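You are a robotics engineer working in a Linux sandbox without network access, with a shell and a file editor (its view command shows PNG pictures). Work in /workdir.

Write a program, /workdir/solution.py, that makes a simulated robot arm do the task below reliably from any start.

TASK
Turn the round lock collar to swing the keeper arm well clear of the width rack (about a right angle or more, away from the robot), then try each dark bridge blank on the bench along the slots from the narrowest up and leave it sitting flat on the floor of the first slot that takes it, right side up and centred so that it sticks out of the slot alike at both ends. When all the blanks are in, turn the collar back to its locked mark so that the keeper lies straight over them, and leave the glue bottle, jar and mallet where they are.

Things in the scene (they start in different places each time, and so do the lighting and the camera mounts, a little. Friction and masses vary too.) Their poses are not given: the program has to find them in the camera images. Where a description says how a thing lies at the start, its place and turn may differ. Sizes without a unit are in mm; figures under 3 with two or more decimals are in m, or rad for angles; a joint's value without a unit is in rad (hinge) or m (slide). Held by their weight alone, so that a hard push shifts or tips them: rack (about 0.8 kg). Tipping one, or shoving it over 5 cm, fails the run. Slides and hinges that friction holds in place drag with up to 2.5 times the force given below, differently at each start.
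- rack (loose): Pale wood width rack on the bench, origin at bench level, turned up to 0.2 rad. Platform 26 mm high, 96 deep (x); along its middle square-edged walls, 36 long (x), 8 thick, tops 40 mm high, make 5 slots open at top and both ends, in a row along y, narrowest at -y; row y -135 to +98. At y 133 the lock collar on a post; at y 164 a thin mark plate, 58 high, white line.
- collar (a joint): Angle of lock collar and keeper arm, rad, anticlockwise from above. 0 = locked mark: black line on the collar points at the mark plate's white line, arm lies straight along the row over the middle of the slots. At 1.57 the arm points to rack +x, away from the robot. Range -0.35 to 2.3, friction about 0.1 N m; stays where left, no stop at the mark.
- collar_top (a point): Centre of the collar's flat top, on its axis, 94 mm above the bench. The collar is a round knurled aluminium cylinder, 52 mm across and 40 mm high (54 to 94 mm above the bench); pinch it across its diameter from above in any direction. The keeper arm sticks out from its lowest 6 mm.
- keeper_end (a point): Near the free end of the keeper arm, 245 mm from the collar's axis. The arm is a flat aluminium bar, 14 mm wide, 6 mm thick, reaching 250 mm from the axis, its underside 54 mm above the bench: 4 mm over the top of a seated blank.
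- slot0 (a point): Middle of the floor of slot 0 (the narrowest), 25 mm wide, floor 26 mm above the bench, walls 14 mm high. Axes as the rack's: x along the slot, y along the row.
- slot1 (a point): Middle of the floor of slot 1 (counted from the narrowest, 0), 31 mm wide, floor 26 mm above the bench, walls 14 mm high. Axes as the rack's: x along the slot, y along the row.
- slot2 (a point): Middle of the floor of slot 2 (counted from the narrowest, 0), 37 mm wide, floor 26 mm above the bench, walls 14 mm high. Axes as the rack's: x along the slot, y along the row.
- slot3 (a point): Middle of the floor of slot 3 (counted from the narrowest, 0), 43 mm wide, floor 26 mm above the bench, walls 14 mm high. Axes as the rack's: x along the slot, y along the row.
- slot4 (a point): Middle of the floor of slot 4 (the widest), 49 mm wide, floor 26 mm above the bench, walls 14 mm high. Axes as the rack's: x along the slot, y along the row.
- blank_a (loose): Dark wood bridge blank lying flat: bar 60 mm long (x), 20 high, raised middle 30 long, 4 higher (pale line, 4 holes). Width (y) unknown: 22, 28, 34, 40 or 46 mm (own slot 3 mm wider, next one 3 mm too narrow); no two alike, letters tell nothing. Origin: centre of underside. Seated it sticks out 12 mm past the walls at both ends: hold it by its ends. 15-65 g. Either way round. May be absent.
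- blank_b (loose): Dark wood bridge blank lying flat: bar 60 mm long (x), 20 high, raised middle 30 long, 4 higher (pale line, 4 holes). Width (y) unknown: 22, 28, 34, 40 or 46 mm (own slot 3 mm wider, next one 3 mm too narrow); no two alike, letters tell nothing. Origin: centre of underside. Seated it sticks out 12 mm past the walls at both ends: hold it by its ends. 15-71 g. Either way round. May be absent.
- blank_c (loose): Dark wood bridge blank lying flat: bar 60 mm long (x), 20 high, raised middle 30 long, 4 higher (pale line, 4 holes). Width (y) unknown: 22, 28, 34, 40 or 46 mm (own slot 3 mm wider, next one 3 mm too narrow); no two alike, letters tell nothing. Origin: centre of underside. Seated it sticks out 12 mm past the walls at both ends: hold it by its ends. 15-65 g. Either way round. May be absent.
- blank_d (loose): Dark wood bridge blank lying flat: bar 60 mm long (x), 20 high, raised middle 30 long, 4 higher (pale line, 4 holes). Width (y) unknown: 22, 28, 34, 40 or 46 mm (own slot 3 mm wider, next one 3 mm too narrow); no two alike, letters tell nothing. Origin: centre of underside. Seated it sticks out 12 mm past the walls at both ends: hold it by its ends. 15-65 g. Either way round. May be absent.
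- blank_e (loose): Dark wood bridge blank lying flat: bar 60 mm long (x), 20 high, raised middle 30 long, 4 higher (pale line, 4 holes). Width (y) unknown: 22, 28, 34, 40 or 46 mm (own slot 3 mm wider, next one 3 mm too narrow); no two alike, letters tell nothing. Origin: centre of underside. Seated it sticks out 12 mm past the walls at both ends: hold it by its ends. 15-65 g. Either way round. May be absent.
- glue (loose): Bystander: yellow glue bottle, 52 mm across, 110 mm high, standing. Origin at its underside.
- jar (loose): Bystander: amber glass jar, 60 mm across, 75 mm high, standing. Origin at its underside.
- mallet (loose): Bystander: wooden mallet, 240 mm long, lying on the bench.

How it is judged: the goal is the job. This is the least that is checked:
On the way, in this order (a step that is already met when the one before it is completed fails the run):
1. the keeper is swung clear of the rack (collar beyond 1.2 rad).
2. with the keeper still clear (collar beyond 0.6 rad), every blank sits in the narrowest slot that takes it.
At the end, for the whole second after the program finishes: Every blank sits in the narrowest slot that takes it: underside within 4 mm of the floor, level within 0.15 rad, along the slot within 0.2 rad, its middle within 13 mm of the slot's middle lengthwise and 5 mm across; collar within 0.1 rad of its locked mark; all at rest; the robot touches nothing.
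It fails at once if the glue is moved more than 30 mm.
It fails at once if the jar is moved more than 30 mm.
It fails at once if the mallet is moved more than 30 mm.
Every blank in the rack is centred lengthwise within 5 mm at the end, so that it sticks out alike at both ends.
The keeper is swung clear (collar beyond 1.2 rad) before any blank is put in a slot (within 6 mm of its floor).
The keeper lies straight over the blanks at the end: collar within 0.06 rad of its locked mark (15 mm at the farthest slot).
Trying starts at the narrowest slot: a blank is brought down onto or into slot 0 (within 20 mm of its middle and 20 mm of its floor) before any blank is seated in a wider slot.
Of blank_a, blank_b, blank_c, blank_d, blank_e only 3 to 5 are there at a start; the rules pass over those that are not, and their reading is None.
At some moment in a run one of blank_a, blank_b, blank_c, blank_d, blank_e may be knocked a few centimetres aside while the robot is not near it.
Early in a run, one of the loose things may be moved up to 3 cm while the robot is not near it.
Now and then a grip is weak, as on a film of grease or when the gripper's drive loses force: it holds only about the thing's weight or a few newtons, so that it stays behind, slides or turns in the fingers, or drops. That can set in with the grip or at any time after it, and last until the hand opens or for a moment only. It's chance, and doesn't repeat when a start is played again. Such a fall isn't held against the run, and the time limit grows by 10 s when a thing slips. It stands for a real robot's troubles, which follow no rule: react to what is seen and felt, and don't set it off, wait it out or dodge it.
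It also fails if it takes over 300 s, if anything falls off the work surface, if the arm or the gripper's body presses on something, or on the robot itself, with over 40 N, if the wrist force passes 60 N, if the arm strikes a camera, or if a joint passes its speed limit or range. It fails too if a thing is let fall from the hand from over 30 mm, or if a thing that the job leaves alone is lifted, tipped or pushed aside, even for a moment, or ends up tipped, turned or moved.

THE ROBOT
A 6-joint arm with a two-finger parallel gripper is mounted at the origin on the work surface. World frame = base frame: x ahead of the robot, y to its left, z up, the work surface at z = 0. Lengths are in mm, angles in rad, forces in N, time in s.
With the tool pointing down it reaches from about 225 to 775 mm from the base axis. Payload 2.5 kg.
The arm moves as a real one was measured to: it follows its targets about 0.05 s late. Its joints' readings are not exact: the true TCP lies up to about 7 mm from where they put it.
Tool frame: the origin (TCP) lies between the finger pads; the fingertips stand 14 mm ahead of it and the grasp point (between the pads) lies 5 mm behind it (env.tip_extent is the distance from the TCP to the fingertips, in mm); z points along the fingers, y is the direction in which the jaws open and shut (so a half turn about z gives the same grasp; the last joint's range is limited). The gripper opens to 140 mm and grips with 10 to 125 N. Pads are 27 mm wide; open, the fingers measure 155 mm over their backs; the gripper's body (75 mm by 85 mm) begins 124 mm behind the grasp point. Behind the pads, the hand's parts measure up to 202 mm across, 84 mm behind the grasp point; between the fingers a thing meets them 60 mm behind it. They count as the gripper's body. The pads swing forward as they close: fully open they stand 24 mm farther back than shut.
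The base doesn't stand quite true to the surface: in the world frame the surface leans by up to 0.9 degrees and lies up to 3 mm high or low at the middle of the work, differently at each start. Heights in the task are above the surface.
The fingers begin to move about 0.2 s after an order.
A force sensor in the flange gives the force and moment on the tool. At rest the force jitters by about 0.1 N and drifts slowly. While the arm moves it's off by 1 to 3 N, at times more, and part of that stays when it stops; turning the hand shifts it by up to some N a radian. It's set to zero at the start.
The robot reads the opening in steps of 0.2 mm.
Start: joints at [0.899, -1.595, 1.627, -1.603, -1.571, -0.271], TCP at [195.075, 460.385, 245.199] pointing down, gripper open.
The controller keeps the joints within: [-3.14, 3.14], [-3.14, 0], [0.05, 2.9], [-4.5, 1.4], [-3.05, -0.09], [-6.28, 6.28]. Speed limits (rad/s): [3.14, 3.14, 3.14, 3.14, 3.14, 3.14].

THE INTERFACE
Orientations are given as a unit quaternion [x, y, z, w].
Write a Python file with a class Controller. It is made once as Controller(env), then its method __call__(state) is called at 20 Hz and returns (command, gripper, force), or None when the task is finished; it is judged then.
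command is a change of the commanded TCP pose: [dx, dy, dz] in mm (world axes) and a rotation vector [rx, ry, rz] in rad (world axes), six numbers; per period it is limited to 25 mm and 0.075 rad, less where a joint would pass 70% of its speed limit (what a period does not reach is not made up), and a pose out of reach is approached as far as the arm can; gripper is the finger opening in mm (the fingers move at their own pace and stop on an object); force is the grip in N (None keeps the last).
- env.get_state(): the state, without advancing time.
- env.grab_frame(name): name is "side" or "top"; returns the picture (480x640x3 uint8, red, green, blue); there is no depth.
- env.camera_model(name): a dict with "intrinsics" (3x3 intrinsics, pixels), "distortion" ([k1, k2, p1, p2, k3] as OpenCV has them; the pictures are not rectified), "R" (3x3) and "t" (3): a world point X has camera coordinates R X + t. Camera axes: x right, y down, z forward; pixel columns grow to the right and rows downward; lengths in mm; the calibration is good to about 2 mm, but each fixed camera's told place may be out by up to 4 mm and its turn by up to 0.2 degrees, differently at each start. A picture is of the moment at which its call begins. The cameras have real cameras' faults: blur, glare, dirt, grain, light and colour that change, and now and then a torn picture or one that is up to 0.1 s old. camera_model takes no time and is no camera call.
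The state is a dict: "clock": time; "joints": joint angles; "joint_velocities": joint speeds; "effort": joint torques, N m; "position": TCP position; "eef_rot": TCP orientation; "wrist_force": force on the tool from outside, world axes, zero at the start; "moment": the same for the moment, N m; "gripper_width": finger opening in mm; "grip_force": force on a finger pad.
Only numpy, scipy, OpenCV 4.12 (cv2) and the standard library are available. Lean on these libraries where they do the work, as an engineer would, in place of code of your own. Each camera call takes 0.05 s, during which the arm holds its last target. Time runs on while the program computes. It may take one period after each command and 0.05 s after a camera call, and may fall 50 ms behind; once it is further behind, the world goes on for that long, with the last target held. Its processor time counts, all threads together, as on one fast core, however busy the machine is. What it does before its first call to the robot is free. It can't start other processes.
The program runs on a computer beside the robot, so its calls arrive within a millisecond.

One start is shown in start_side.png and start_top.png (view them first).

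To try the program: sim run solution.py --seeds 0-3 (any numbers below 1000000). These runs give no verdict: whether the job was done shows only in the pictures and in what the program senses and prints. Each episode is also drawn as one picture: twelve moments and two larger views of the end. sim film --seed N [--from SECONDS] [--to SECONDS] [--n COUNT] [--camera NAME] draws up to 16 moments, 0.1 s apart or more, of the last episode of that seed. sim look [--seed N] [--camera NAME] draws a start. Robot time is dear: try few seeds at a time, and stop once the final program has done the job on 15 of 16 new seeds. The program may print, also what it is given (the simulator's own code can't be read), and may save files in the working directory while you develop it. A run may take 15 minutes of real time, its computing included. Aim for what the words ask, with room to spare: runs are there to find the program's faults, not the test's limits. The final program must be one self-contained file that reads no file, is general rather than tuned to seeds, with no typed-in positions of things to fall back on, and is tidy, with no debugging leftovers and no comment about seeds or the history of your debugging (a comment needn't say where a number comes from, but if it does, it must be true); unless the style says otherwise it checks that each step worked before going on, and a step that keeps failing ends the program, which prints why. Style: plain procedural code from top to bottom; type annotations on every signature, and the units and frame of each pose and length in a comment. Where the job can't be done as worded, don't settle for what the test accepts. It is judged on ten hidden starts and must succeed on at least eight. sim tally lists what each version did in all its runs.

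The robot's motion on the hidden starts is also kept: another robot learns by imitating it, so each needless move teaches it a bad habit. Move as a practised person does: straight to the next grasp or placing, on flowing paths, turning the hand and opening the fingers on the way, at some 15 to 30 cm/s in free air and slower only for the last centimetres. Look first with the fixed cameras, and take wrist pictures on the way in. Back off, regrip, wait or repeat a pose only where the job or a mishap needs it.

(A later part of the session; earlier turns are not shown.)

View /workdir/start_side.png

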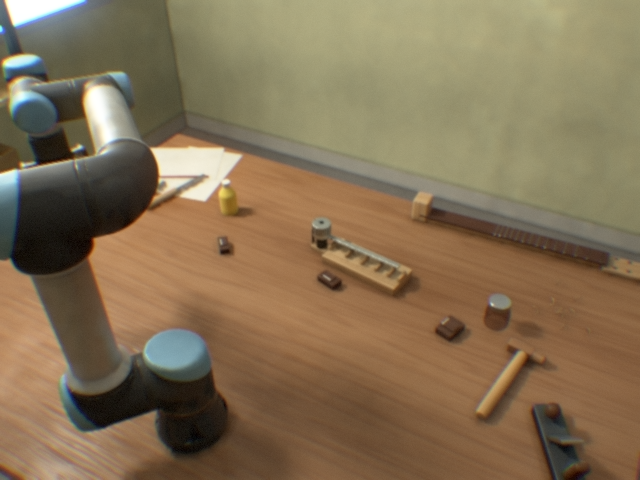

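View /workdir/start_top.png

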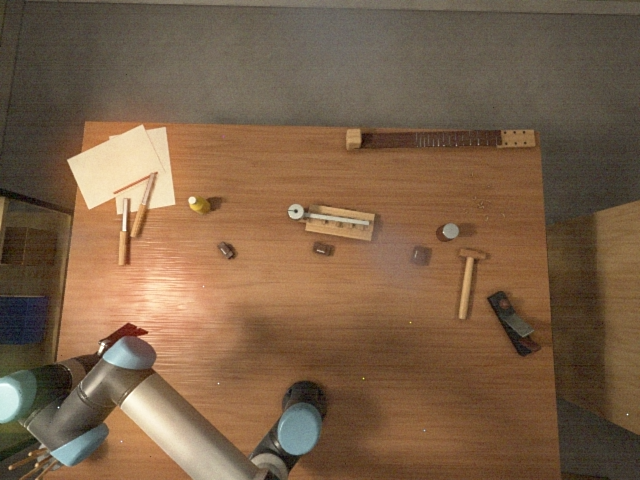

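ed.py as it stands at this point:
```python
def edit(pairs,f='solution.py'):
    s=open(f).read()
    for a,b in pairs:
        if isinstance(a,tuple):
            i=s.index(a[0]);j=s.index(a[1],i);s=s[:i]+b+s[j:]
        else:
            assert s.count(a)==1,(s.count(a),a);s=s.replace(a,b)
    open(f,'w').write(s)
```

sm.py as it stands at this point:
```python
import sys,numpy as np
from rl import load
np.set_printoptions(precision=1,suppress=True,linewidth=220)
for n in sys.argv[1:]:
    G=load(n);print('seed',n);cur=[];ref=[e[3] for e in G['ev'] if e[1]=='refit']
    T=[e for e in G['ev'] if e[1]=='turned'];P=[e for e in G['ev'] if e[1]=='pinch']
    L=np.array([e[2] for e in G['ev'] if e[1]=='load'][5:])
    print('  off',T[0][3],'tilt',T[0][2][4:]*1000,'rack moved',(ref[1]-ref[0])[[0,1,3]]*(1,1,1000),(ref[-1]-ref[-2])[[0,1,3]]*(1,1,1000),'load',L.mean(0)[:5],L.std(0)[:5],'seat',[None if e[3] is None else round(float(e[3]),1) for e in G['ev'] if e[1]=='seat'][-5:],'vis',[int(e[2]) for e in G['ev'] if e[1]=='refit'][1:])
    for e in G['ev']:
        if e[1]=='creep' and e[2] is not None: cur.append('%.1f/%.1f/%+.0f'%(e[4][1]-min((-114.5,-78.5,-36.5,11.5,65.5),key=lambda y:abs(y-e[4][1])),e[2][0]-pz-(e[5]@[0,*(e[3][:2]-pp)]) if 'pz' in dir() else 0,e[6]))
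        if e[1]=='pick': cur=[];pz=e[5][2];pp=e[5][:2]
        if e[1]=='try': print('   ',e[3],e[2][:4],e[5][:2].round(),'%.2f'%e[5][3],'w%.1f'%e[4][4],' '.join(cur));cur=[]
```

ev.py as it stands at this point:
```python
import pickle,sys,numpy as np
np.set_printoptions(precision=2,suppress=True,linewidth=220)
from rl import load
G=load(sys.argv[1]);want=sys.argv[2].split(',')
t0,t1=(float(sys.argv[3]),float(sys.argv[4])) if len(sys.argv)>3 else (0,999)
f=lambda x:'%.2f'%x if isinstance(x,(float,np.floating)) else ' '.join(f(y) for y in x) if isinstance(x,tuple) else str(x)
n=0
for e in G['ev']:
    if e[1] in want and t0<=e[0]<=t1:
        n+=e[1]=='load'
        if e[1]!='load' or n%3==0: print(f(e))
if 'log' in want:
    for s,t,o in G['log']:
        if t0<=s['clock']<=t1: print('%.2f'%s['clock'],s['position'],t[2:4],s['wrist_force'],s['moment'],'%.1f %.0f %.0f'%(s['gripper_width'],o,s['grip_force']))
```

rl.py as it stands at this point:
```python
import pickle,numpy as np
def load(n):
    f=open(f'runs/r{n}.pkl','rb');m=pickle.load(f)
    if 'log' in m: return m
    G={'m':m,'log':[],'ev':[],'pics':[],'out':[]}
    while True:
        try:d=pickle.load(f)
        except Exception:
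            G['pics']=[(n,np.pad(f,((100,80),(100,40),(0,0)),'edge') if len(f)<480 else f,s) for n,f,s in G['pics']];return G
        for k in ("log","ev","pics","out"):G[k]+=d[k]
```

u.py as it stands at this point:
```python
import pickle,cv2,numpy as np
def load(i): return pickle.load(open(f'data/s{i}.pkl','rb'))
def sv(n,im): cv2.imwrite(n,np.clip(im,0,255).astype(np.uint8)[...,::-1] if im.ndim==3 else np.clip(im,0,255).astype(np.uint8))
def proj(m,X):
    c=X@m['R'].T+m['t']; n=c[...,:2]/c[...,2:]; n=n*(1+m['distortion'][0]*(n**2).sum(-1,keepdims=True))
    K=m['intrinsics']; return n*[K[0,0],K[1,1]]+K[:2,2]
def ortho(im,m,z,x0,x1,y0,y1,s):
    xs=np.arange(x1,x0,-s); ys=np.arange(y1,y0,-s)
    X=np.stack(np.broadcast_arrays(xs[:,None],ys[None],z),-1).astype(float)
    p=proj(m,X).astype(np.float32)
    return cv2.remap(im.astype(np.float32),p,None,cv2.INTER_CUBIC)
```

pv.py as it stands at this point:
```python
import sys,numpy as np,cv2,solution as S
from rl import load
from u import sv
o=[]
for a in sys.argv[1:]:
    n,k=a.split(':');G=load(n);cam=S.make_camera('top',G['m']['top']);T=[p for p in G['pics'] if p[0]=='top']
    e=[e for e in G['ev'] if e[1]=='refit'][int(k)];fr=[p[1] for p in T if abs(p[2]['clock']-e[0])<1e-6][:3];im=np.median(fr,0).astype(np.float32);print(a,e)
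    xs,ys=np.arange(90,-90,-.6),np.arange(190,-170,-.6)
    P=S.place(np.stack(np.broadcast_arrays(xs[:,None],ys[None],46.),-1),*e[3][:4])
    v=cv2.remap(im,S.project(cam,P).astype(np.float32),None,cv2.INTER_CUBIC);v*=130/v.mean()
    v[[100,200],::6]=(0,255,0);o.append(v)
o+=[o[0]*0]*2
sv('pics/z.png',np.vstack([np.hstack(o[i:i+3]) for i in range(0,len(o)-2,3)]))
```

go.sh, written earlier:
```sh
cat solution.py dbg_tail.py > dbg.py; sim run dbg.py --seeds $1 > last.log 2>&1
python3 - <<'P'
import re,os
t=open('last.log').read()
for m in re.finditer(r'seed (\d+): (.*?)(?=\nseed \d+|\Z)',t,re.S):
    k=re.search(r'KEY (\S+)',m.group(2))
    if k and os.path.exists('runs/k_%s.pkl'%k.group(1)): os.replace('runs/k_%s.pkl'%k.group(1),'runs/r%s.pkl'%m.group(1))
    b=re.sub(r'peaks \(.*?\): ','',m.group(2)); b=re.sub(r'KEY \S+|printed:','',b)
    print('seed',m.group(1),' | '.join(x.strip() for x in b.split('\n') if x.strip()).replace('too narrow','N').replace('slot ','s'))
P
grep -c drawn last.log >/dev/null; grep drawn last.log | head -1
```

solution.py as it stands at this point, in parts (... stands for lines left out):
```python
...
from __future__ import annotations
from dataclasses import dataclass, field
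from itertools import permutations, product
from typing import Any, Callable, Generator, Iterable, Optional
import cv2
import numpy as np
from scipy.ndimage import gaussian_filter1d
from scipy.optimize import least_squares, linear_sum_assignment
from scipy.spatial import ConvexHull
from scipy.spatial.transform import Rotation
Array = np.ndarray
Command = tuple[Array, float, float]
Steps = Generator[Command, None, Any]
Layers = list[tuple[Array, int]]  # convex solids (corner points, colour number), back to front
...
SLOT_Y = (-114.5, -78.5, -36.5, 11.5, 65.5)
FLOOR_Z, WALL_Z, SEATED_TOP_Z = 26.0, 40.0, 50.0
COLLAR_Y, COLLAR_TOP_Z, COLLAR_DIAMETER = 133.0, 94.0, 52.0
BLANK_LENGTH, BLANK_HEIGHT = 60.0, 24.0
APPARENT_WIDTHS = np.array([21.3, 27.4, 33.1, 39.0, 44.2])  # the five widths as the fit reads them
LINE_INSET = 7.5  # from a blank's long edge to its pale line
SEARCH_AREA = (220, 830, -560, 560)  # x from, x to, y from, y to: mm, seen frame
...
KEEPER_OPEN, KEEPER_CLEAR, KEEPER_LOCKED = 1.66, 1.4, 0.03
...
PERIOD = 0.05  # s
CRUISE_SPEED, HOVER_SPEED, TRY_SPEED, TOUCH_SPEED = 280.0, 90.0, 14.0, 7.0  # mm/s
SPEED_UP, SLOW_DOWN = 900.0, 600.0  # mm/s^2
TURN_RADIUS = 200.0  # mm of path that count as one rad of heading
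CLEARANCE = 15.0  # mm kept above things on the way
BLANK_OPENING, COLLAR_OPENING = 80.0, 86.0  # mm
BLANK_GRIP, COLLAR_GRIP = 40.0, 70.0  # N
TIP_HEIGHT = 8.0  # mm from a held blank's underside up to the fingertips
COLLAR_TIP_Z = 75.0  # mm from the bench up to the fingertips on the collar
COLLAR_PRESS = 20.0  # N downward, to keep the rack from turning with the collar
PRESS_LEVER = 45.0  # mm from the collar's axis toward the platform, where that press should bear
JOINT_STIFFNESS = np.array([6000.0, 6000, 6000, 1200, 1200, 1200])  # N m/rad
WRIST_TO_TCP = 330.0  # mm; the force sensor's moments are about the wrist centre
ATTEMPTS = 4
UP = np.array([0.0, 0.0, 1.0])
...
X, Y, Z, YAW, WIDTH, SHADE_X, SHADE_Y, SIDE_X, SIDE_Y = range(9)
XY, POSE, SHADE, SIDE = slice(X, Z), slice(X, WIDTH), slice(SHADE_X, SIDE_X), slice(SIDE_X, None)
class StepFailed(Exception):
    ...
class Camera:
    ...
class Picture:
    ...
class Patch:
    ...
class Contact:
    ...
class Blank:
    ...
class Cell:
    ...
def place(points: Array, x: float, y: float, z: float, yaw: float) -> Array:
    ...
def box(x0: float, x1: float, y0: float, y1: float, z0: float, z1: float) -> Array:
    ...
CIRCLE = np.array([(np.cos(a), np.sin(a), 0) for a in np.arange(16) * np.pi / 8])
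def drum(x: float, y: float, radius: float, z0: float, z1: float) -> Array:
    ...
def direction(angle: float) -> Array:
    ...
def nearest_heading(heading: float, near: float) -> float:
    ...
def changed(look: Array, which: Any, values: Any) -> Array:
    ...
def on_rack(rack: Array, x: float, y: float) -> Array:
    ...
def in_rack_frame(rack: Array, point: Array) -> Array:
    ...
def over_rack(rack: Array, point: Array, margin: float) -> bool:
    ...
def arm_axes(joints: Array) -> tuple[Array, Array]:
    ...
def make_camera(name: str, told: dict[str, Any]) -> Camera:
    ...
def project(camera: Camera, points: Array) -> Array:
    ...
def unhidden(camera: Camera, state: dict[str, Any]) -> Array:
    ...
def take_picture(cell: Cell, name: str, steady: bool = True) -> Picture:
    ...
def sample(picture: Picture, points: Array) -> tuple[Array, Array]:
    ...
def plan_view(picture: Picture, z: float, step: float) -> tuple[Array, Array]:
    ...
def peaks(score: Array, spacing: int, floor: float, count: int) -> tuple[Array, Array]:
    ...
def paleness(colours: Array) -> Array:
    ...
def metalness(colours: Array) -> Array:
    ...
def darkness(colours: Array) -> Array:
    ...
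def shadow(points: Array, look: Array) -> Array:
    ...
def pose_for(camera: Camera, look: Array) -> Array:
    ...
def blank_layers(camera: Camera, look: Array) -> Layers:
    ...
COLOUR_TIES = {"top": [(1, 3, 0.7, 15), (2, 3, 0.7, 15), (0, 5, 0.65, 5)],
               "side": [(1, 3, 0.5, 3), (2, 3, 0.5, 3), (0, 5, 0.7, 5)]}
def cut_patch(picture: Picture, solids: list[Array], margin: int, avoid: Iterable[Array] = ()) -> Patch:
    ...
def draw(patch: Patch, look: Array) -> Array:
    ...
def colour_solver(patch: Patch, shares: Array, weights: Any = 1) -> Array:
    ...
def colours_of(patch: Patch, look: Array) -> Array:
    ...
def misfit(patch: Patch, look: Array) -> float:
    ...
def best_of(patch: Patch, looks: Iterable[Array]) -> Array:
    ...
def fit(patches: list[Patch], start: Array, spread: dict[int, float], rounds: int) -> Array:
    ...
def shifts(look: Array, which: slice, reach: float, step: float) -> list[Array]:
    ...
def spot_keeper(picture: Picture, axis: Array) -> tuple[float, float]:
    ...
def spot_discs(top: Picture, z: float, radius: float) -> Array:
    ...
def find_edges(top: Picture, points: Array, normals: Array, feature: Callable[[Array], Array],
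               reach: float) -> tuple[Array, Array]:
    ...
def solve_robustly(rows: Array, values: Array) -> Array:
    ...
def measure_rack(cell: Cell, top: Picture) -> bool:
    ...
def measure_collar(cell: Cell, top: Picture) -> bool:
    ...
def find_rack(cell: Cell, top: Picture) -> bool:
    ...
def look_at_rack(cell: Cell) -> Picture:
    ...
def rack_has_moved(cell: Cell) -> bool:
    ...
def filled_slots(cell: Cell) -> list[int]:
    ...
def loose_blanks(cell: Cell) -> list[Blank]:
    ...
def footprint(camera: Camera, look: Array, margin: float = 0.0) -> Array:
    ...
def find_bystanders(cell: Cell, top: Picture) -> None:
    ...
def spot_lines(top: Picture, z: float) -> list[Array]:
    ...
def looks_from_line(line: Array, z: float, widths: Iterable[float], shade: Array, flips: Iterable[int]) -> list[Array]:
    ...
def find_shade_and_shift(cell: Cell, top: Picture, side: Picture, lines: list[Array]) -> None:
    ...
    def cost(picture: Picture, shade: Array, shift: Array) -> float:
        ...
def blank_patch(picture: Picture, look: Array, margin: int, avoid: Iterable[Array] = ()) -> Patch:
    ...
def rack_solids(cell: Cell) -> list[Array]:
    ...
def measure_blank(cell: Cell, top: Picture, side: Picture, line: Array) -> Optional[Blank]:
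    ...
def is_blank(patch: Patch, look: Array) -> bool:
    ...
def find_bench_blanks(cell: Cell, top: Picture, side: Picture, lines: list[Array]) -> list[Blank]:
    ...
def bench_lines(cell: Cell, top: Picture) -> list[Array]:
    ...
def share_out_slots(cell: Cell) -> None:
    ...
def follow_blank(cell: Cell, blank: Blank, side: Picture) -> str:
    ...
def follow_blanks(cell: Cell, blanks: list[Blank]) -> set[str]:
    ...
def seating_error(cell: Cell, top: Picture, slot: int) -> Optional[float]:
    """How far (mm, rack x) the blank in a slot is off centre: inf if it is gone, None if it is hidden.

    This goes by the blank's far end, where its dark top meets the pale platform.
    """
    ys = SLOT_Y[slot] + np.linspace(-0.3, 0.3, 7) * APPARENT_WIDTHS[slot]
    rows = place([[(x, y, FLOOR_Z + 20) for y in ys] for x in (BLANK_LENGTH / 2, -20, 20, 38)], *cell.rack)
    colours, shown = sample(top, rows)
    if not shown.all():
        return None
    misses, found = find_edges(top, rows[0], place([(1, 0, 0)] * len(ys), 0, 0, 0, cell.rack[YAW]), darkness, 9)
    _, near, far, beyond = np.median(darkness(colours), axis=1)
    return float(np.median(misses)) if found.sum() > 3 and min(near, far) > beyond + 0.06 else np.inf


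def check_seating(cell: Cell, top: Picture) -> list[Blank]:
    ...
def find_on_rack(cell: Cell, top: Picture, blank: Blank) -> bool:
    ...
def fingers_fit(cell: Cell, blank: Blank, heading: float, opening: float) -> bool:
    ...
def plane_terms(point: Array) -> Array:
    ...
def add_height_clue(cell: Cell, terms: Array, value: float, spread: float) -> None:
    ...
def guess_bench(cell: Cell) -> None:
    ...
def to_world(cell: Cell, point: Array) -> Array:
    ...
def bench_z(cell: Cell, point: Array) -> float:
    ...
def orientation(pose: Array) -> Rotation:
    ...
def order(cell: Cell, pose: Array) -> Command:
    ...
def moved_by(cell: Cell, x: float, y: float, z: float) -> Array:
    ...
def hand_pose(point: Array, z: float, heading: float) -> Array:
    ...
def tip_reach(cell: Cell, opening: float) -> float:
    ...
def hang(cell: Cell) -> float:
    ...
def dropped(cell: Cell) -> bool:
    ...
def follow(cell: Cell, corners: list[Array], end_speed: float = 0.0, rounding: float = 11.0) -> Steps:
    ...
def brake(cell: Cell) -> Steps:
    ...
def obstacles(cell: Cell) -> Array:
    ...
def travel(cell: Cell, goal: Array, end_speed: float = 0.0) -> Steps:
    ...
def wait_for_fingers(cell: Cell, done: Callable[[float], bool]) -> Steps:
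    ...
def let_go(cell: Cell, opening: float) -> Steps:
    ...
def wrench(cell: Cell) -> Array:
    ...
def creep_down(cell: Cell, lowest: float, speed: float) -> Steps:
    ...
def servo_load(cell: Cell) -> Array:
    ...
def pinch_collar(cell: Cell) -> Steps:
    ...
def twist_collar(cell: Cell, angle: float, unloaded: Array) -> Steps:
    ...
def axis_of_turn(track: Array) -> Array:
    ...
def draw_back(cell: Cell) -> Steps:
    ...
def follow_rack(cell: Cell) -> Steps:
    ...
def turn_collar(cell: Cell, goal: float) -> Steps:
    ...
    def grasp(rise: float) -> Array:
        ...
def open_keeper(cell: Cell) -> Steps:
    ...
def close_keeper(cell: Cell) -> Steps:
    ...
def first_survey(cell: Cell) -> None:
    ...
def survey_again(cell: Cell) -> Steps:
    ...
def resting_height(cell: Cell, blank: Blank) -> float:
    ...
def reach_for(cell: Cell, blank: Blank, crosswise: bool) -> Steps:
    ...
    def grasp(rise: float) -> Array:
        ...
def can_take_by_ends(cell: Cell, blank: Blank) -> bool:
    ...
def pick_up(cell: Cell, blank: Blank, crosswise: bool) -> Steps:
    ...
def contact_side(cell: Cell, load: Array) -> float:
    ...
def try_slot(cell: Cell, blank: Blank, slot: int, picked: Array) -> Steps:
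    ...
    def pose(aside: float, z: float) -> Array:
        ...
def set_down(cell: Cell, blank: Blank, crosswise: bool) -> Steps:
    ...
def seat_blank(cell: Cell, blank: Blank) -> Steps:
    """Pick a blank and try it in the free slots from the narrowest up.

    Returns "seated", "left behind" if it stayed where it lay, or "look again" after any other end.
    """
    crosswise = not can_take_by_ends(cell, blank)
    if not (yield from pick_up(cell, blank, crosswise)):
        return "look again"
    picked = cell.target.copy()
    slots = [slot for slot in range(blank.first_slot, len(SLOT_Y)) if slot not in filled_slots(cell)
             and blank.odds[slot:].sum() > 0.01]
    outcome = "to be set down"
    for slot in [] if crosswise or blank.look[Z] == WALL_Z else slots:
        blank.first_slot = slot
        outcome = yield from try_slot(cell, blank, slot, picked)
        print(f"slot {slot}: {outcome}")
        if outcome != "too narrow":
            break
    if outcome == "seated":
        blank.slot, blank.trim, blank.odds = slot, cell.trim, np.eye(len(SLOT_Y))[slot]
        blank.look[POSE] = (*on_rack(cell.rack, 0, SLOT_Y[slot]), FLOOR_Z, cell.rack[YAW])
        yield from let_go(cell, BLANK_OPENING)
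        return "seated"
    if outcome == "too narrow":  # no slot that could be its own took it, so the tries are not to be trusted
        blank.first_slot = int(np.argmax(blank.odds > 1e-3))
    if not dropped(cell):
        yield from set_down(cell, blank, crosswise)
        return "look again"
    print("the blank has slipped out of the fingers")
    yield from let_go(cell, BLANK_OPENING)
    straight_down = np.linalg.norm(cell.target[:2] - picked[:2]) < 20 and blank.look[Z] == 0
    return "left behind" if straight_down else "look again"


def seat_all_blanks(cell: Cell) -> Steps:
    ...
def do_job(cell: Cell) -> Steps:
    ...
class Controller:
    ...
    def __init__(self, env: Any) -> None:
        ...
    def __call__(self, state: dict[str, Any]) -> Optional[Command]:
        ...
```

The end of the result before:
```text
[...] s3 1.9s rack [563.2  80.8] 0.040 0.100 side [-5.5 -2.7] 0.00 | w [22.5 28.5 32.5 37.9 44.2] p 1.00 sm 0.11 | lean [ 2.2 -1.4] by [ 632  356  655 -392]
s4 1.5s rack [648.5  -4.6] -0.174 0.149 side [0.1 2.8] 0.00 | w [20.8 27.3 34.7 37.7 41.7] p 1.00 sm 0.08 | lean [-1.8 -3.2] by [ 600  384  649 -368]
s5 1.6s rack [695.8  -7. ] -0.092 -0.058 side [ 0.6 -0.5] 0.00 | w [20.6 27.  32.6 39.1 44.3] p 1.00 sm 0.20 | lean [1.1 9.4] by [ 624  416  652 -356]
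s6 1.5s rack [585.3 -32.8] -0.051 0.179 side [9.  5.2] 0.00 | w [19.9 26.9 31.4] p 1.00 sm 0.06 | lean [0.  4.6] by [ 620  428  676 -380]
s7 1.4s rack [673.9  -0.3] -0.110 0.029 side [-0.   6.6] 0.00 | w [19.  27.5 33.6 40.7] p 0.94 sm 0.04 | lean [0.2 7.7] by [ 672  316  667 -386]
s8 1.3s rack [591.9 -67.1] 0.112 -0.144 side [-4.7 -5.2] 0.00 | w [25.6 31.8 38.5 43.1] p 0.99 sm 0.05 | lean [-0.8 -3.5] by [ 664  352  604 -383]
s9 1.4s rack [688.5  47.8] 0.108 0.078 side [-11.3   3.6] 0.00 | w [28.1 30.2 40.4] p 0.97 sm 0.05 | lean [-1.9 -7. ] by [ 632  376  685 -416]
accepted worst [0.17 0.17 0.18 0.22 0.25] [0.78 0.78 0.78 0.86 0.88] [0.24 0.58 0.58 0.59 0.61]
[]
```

```bash
cd /workdir; python3 - <<'E'
from ed import edit
edit([("beyond + 0.06","beyond + 0.15"),
("""    if outcome == "too narrow":  # no slot that could be its own took it, so the tries are not to be trusted
        blank.first_slot = int(np.argmax(blank.odds > 1e-3))
""","""    if outcome == "too narrow":  # either it sat askew in the hand or it is wider than it looked
        blank.first_slot = int(np.argmax(blank.odds > 1e-3))
        blank.odds = 0.9 * blank.odds + 0.1 * np.append(0, blank.odds[:-1])
""")])
E
bash go.sh 7,11,12,16-24; python3 sm.py 7 11 12 16 17 18 19 20 21 22 23 24 | grep -v '^  off'
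```

```text
seed 7 ran (43.2 s, 0.55 s of it while the program computed) | {'wrist_N': 21.56, 'joint_speed': 0.4} | 0.0 4 blanks on the bench | 15.3 s0: seated | 21.8 s1: seated | 29.4 s2: seated | 35.0 s3: seated | 41.8 done: slots [0, 1, 2, 3] filled, collar at -0.004 rad
seed 11 ran (51.4 s, 0.9 s of it while the program computed) | {'wrist_N': 21.68, 'joint_speed': 0.4} | 0.0 5 blanks on the bench | 15.3 s0: seated | 22.4 s1: seated | 27.2 s2: seated | 27.5 the blank has been moved | 34.0 s3: seated | 43.2 s4: seated | 50.0 done: slots [0, 1, 2, 3, 4] filled, collar at 0.001 rad
seed 12 ran (56.96 s, 0.66 s of it while the program computed) | {'wrist_N': 43.36, 'joint_speed': 0.4} | 0.0 4 blanks on the bench | 15.2 s0: seated | 17.4 the blank in s0 is not where it should be | 19.3 s0: N | 21.4 s1: seated | 27.8 s0: seated | 34.0 s2: N | 36.0 s3: seated | 46.2 s2: N | 48.9 s4: seated | 55.5 done: slots [0, 1, 3, 4] filled, collar at -0.006 rad
seed 16 ran (50.82 s, 0.92 s of it while the program computed) | {'wrist_N': 21.74, 'joint_speed': 0.39} | 0.0 5 blanks on the bench | 3.6 the rack has been moved | 18.5 s0: seated | 24.1 s1: seated | 29.7 s2: seated | 35.3 s3: seated | 37.6 the blank has been moved | 42.7 s4: seated | 49.4 done: slots [0, 1, 2, 3, 4] filled, collar at -0.005 rad
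seed 17 stopped at 177.54 s: the program stopped with an error, or used up its computing time (177.54 s, 1.14 s of it while the program computed) | {'wrist_N': 23.06, 'joint_speed': 0.4} | Traceback (most recent call last): | File "/workdir/dbg.py", line 1443, in __call__ | _pk.dump({k:v for k,v in _G.items() if k!='cell'},s.f); s.f.flush() | ~~~~~~~~^^^^^^^^^^^^^^^^^^^^^^^^^^^^^^^^^^^^^^^^^^^^^^ | OSError: [Errno 27] File too large | 0.0 4 blanks on the bench | 14.6 s0: seated | 18.6 s1: N | 20.7 s2: seated | 32.9 s1: N | 35.5 s3: seated | 40.8 s1: N | 44.1 s4: seated | 50.8 the blank in s4 is not where it should be | 59.1 the blank in s0 is not where it should be | 78.4 s0: seated | 86.0 s4: seated | 92.7 the blank in s4 is not where it should be | 110.5 s4: seated | 117.2 the blank in s4 is not where it should be | 162.2 s4: seated | 168.9 the blank in s4 is not where it should be | 177.2 stopped: the blanks do not stay seated
seed 18 ran (64.38 s, 3.32 s of it while the program computed) | {'wrist_N': 21.6, 'joint_speed': 0.42} | 0.0 5 blanks on the bench | 22.3 s0: seated | 27.0 s1: seated | 33.7 s2: seated | 40.8 s3: seated | 63.1 stopped: a blank could not be seated
seed 19 ran (59.71 s, 0.81 s of it while the program computed) | {'wrist_N': 21.51, 'joint_speed': 0.44} | 0.0 4 blanks on the bench | 14.3 s0: seated | 18.5 s1: N | 20.9 s2: seated | 25.8 s1: N | 27.2 s3: slipped | 41.3 s3: seated | 48.7 s1: N | 51.6 s4: seated | 58.3 done: slots [0, 2, 3, 4] filled, collar at 0.006 rad
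seed 20 ran (49.77 s, 1.27 s of it while the program computed) | {'wrist_N': 21.65, 'joint_speed': 0.44} | 0.0 4 blanks on the bench | 8.2 the blank has been moved | 14.1 s0: N | 15.9 s1: seated | 21.5 s0: N | 23.8 s2: seated | 28.8 s0: N | 31.6 s3: seated | 38.3 s0: N | 41.7 s4: seated | 48.3 done: slots [1, 2, 3, 4] filled, collar at -0.010 rad
seed 21 ran (35.88 s, 2.58 s of it while the program computed) | {'wrist_N': 20.87, 'joint_speed': 0.39} | 0.0 3 blanks on the bench | 13.9 s0: seated | 34.6 stopped: a blank could not be seated
seed 22 ran (72.78 s, 1.98 s of it while the program computed) | {'wrist_N': 21.44, 'joint_speed': 0.4} | 0.0 5 blanks on the bench | 8.1 the blank has been moved | 16.4 s0: seated | 30.2 s1: slipped | 46.8 s1: seated | 51.8 s2: seated | 57.6 s3: seated | 64.6 s4: seated | 71.3 done: slots [0, 1, 2, 3, 4] filled, collar at 0.004 rad
seed 23 ran (133.83 s, 1.58 s of it while the program computed) | {'wrist_N': 22.35, 'joint_speed': 0.42} | 0.0 5 blanks on the bench | 15.8 s0: seated | 28.3 s1: seated | 33.9 s2: seated | 39.0 s3: seated | 45.6 s4: seated | 52.3 the blank in s4 is not where it should be | 69.6 s4: seated | 76.2 the blank in s4 is not where it should be | 93.5 s4: seated | 100.2 the blank in s4 is not where it should be | 117.5 s4: seated | 124.1 the blank in s4 is not where it should be | 132.2 stopped: the blanks do not stay seated
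seed 24 ran (32.87 s, 3.38 s of it while the program computed) | {'wrist_N': 21.86, 'joint_speed': 0.4} | 0.0 5 blanks on the bench | 9.1 the blank has been moved | 14.4 the blank has been moved | 19.8 the blank has been moved | 25.5 the blank has been moved | 30.8 the blank has been moved | 31.6 stopped: a blank could not be seated
seed 7 drawn, picture: /workdir/pics/film_68_7.png
seed 7
    0 seat [ 408. -256.] -0.88 w18.9 -0.0/30.0/-2
    1 seat [506. 174.] -0.17 w27.5 -0.0/39.5/+21 -2.2/25.8/-8
    2 seat [410. 222.] -1.47 w33.6 0.0/40.0/+16 -2.2/26.6/-2
    3 seat [530. -34.] 1.00 w40.7 0.0/27.0/+12
seed 11
    0 seat [432. -26.] -0.49 w22.6 -0.0/41.9/+13 -2.2/28.2/-1
    1 seat [414. 192.] 0.08 w26.0 0.0/41.4/+15 -2.2/27.7/-2
    2 seat [ 435. -183.] -0.43 w30.2 -0.0/26.7/-4
    3 seat [ 463. -348.] -1.65 w36.7 0.0/26.2/-19
    4 seat [424. 379.] -0.09 w43.5 -0.0/40.0/+31 -2.2/39.6/+29 -4.4/39.9/+23 -6.6/26.2/-6
seed 12
    0 seat [443.  64.] -1.56 w20.7 0.0/41.8/+10 -2.2/28.7/-9
    0 too  [481. 141.] -0.45 w26.8 0.0/48.1/-1
    1 seat [481. 141.] -0.45 w26.8 0.0/26.3/-6
    0 seat [648. -17.] -0.01 w21.3 -0.0/0.2/-5
    2 too  [ 583. -227.] -1.48 w36.5 0.0/40.9/+16 -2.2/41.5/-20 2.2/41.1/+14
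    3 seat [ 583. -227.] -1.48 w36.5 -0.0/28.2/-16
    2 too  [464. 285.] 1.27 w42.7 0.0/40.6/+11
    4 seat [464. 285.] 1.27 w42.7 0.0/27.4/+20
seed 16
    0 seat [ 504. -382.] -0.80 w16.6 -0.0/38.5/-13 2.2/38.4/-14 4.4/24.7/-10
    1 seat [568. -32.] 1.05 w26.8 0.0/27.1/+2
    2 seat [504.  91.] -0.38 w33.3 0.0/26.9/-6
    3 seat [ 501. -174.] -0.33 w39.1 -0.0/25.6/-3
    4 seat [510. 290.] 0.82 w43.6 -0.0/26.8/+1
seed 17
    0 seat [ 448. -100.] 0.08 w19.7 -0.0/41.0/+12 -2.2/27.0/+2
    1 too  [ 516. -324.] 0.52 w34.2 0.0/41.4/+2
    2 seat [ 516. -324.] 0.52 w34.2 0.0/27.5/+7
    1 too  [513. 296.] 1.46 w38.0 0.0/38.4/+17
    3 seat [513. 296.] 1.46 w38.0 -0.0/24.7/+16
    1 too  [548. 115.] -0.67 w44.1 -0.0/45.4/+24
    4 seat [548. 115.] -0.67 w44.1 0.0/39.6/+22 -2.2/26.5/-10
    0 seat [ 601. -245.] -0.09 w21.3 0.0/0.3/-1
    4 seat [644. -68.] -0.06 w44.1 0.0/0.2/-5
    4 seat [645. -68.] -0.05 w44.2 -0.0/0.2/-1
    4 seat [648. -68.] -0.04 w44.2 0.0/0.1/+1
seed 18
    0 seat [460. -56.] -1.07 w18.7 0.0/41.9/+11 -2.2/28.8/-7
    1 seat [ 568. -136.] 0.09 w29.5 -0.0/28.1/-15
    2 seat [397. 247.] -1.44 w30.5 0.0/27.5/-7
    3 seat [ 543. -222.] 1.20 w38.3 0.0/28.2/+20
seed 19
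    0 seat [ 448. -279.] 0.35 w20.5 0.0/27.2/+7
    1 too  [447.   2.] 0.17 w34.0 0.0/41.4/+20
    2 seat [447.   2.] 0.17 w34.0 0.0/41.4/+20 -2.2/27.6/-0
    1 too  [ 430. -174.] 0.88 w38.5 -0.0/41.2/+19
    3 slip [ 430. -174.] 0.88 w38.5 0.0/41.4/+35
    3 seat [ 407. -184.] 0.90 w38.2 -0.0/27.5/+15
    1 too  [541. 383.] 1.25 w43.3 0.0/39.8/+16
    4 seat [541. 383.] 1.25 w43.3 0.0/26.0/+15
seed 20
    0 too  [460.  27.] -0.09 w27.9 -0.0/41.9/-6
    1 seat [460.  27.] -0.09 w27.9 0.0/28.1/-9
    0 too  [ 402. -183.] 1.50 w31.5 0.0/42.0/+1
    2 seat [ 402. -183.] 1.50 w31.5 0.0/28.5/+1
    0 too  [ 455. -332.] 1.24 w39.9 0.0/47.4/+34
    3 seat [ 455. -332.] 1.24 w39.9 0.0/40.8/+23 -2.2/27.2/+9
    0 too  [372. 264.] 1.42 w42.6 -0.0/46.2/+31
    4 seat [372. 264.] 1.42 w42.6 0.0/40.0/-25 2.2/26.4/+5
seed 21
    0 seat [426. -36.] 0.24 w20.0 -0.0/39.0/+8 -2.2/24.5/+15
seed 22
    0 seat [557. 249.] 1.24 w18.2 -0.0/25.6/-7
    1 slip [ 492. -307.] -1.26 w28.6 0.0/37.9/+36
    1 seat [ 491. -305.] -1.23 w28.4 -0.0/40.2/-10 2.2/26.6/-5
    2 seat [557.   3.] -0.09 w33.3 0.0/26.3/-2
    3 seat [470. 164.] -0.08 w41.2 -0.0/26.0/-11
    4 seat [ 451. -146.] -1.27 w46.0 -0.0/26.3/-7
seed 23
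    0 seat [534. 358.] 0.07 w19.4 0.0/39.7/+14 -2.2/39.4/+14 -4.4/25.8/+0
    1 seat [ 531. -102.] 1.14 w27.4 0.0/27.8/+4
    2 seat [504.  46.] 0.67 w31.2 -0.0/27.1/+7
    3 seat [ 520. -204.] 0.10 w36.4 0.0/30.4/+7
    4 seat [ 406. -152.] 0.75 w44.7 0.0/26.0/+18
    4 seat [660.  43.] -0.15 w44.2 -0.0/0.3/-4
    4 seat [660.  43.] -0.15 w44.2 0.0/0.3/-2
    4 seat [660.  43.] -0.14 w44.2 0.0/0.3/-4
seed 24
```

```bash
cd /workdir; for n in 17 23; do python3 ev.py $n seat 49 53; done; for n in 17 18 21 22 23 24; do echo $n; python3 ev.py $n fblank | grep -v there | head -3; done; cat > pv2.py <<'E'
import sys,numpy as np,cv2,solution as S
from rl import load
from u import sv
o=[]
for n in sys.argv[1:]:
    G=load(n);cam=S.make_camera('side',G['m']['side']);T=[p for p in G['pics'] if p[0]=='side']
    E=[e for e in G['ev'] if e[1]=='fblank'];k=[i for i,e in enumerate(E) if e[2]!='there'][0];e=E[k]
    c=S.project(cam,e[3][:3]);r=[]
    for p in [T[0]]+[p for p in T if abs(p[2]['clock']-e[0])<1e-6][:2]:
        im=p[1].astype(np.float32);im*=120/im.mean();m=S.unhidden(cam,p[2]);im[cv2.morphologyEx(m,cv2.MORPH_GRADIENT,np.ones((2,2)))>0]=(0,255,0)
        r.append(cv2.resize(cv2.getRectSubPix(im,(91,71),tuple(c.round())),None,fx=3,fy=3,interpolation=cv2.INTER_CUBIC))
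    o.append(np.hstack(r))
o+=[o[0]*0]
sv('pics/zb.png',np.vstack([np.hstack(o[i:i+2]) for i in range(0,len(o)-1,2)]))
E
python3 pv2.py 17 18 21 22 23 24; python3 - <<'E'
from rl import load
for n in (17,23): print([round(e[0],1) for e in load(n)['ev'] if e[1]=='refit'])
E
python3 pv.py 17:6 17:7 23:7
```

View /workdir/pics/zb.png

View /workdir/pics/z.png

```text
50.77 seat 0 -1.80
50.77 seat 4 inf
50.77 seat 2 0.84
50.77 seat 3 0.30
52.28 seat 3 -1.79
52.28 seat 2 -0.80
52.28 seat 4 inf
52.28 seat 1 0.44
52.28 seat 0 0.14
17
23.60 fblank lost [504.16 302.91   0.     1.46  37.84   0.44  -0.85   8.78  -0.47]
18
9.88 fblank lost [478.92 -25.88   0.     2.03  18.65  -0.75  -1.05   1.45   5.79]
42.75 fblank lost [505.67 192.49   0.     1.2   44.    -0.7   -0.94   2.69   6.85]
47.64 fblank lost [505.6  192.42   0.     1.2   43.94  -0.7   -0.94   2.74   6.86]
21
16.44 fblank lost [400.   256.53   0.     2.14  25.69  -0.06  -0.73  -9.69  -9.79]
20.79 fblank lost [400.   256.62   0.     2.13  25.84  -0.06  -0.74  -9.65  -9.69]
25.24 fblank lost [399.94 256.6    0.     2.14  25.62  -0.06  -0.76  -9.62  -9.73]
22
8.12 fblank moved [551.     2.51   0.     9.31  32.64   0.57  -0.85  -5.57  -0.14]
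18.62 fblank lost [ 486.23 -307.83    0.      5.02   28.56    0.76   -1.04   -1.67    0.5 ]
23
17.65 fblank lost [ 527.21 -103.76    0.      1.14   27.33    0.21   -0.94   -7.35    3.08]
24
9.12 fblank moved [487.68 218.18   0.     4.91  20.55   0.05  -0.86   3.38  -8.38]
9.12 fblank lost [482.46  94.88   0.     6.14  39.03  -0.02  -0.87   1.43  -9.62]
14.42 fblank moved [487.52 217.87   0.     4.91  20.32   0.05  -0.86   3.51  -8.09]
[0.0, 10.8, 16.6, 26.1, 28.8, 38.0, 50.8, 59.1, 65.5, 69.6, 76.0, 83.1, 92.7, 101.0, 107.6, 117.2, 125.4, 130.8, 134.5, 139.9, 143.6, 149.0, 152.8, 159.3, 168.9]
[0.0, 10.6, 21.1, 25.0, 30.6, 36.0, 41.5, 52.3, 60.4, 66.7, 76.2, 84.3, 90.6, 100.2, 108.3, 114.6, 124.1, 132.2]
17:6 (50.7667, 'refit', True, array([ 6.33088814e+02, -1.25532193e+02,  0.00000000e+00, -5.54478275e-02]))
17:7 (59.0667, 'refit', True, array([ 6.33057772e+02, -1.25480578e+02,  0.00000000e+00, -5.31872324e-02]))
23:7 (52.2833, 'refit', True, array([ 6.52862853e+02, -2.41505638e+01,  0.00000000e+00, -1.55235295e-01]))
```

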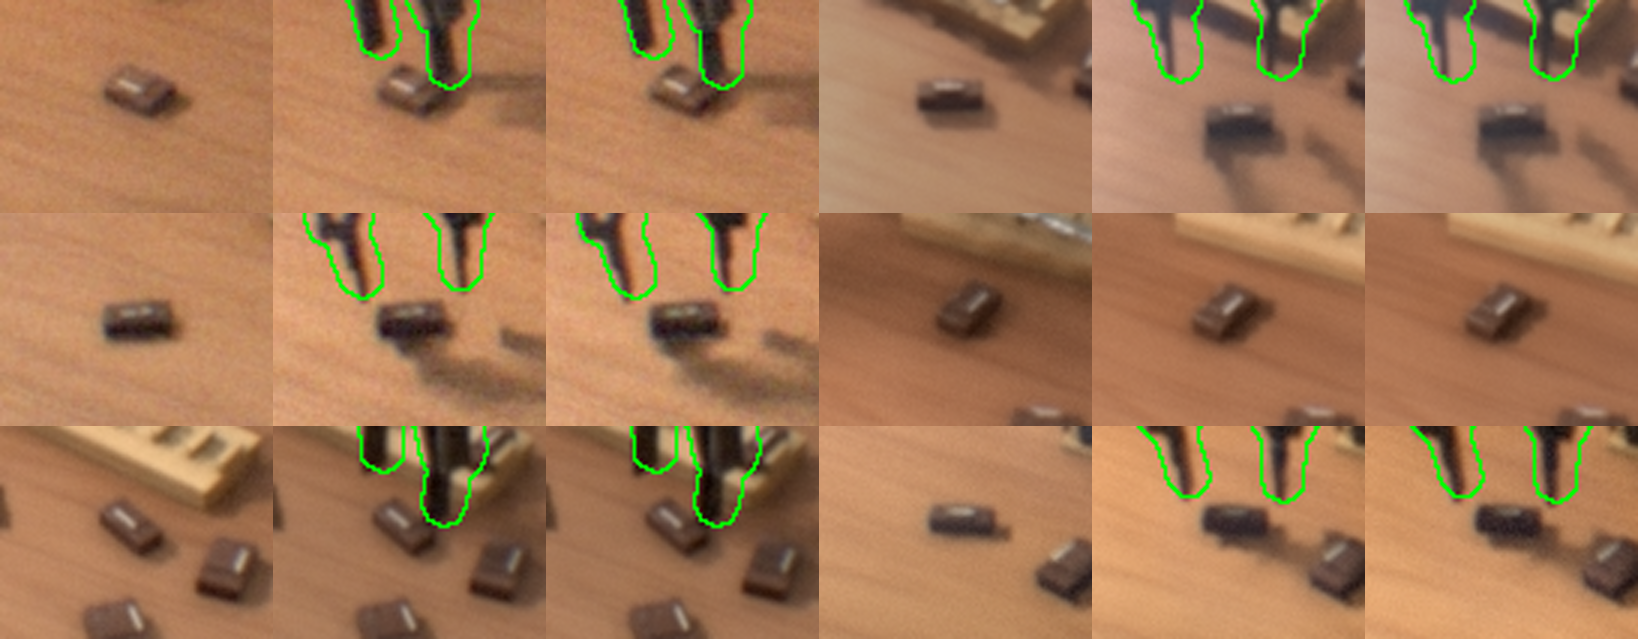

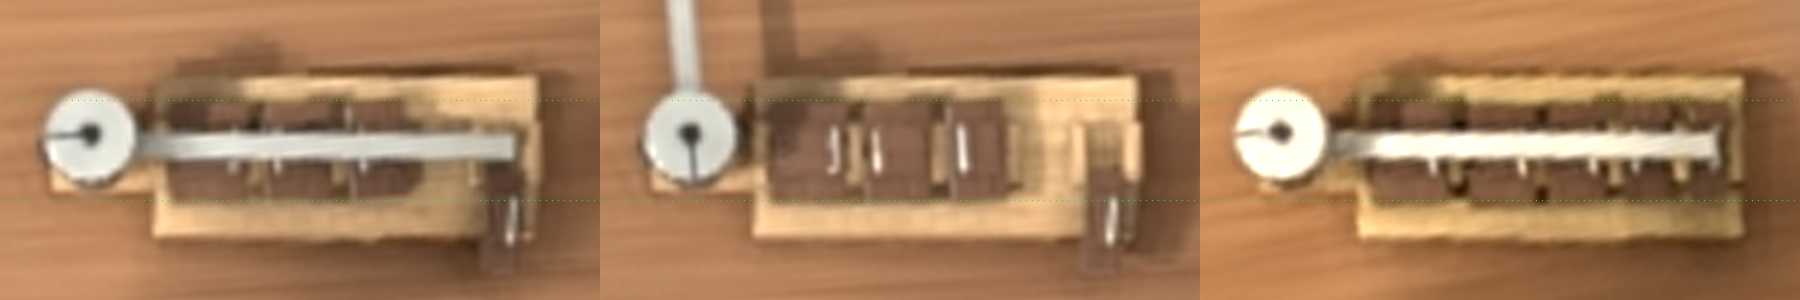

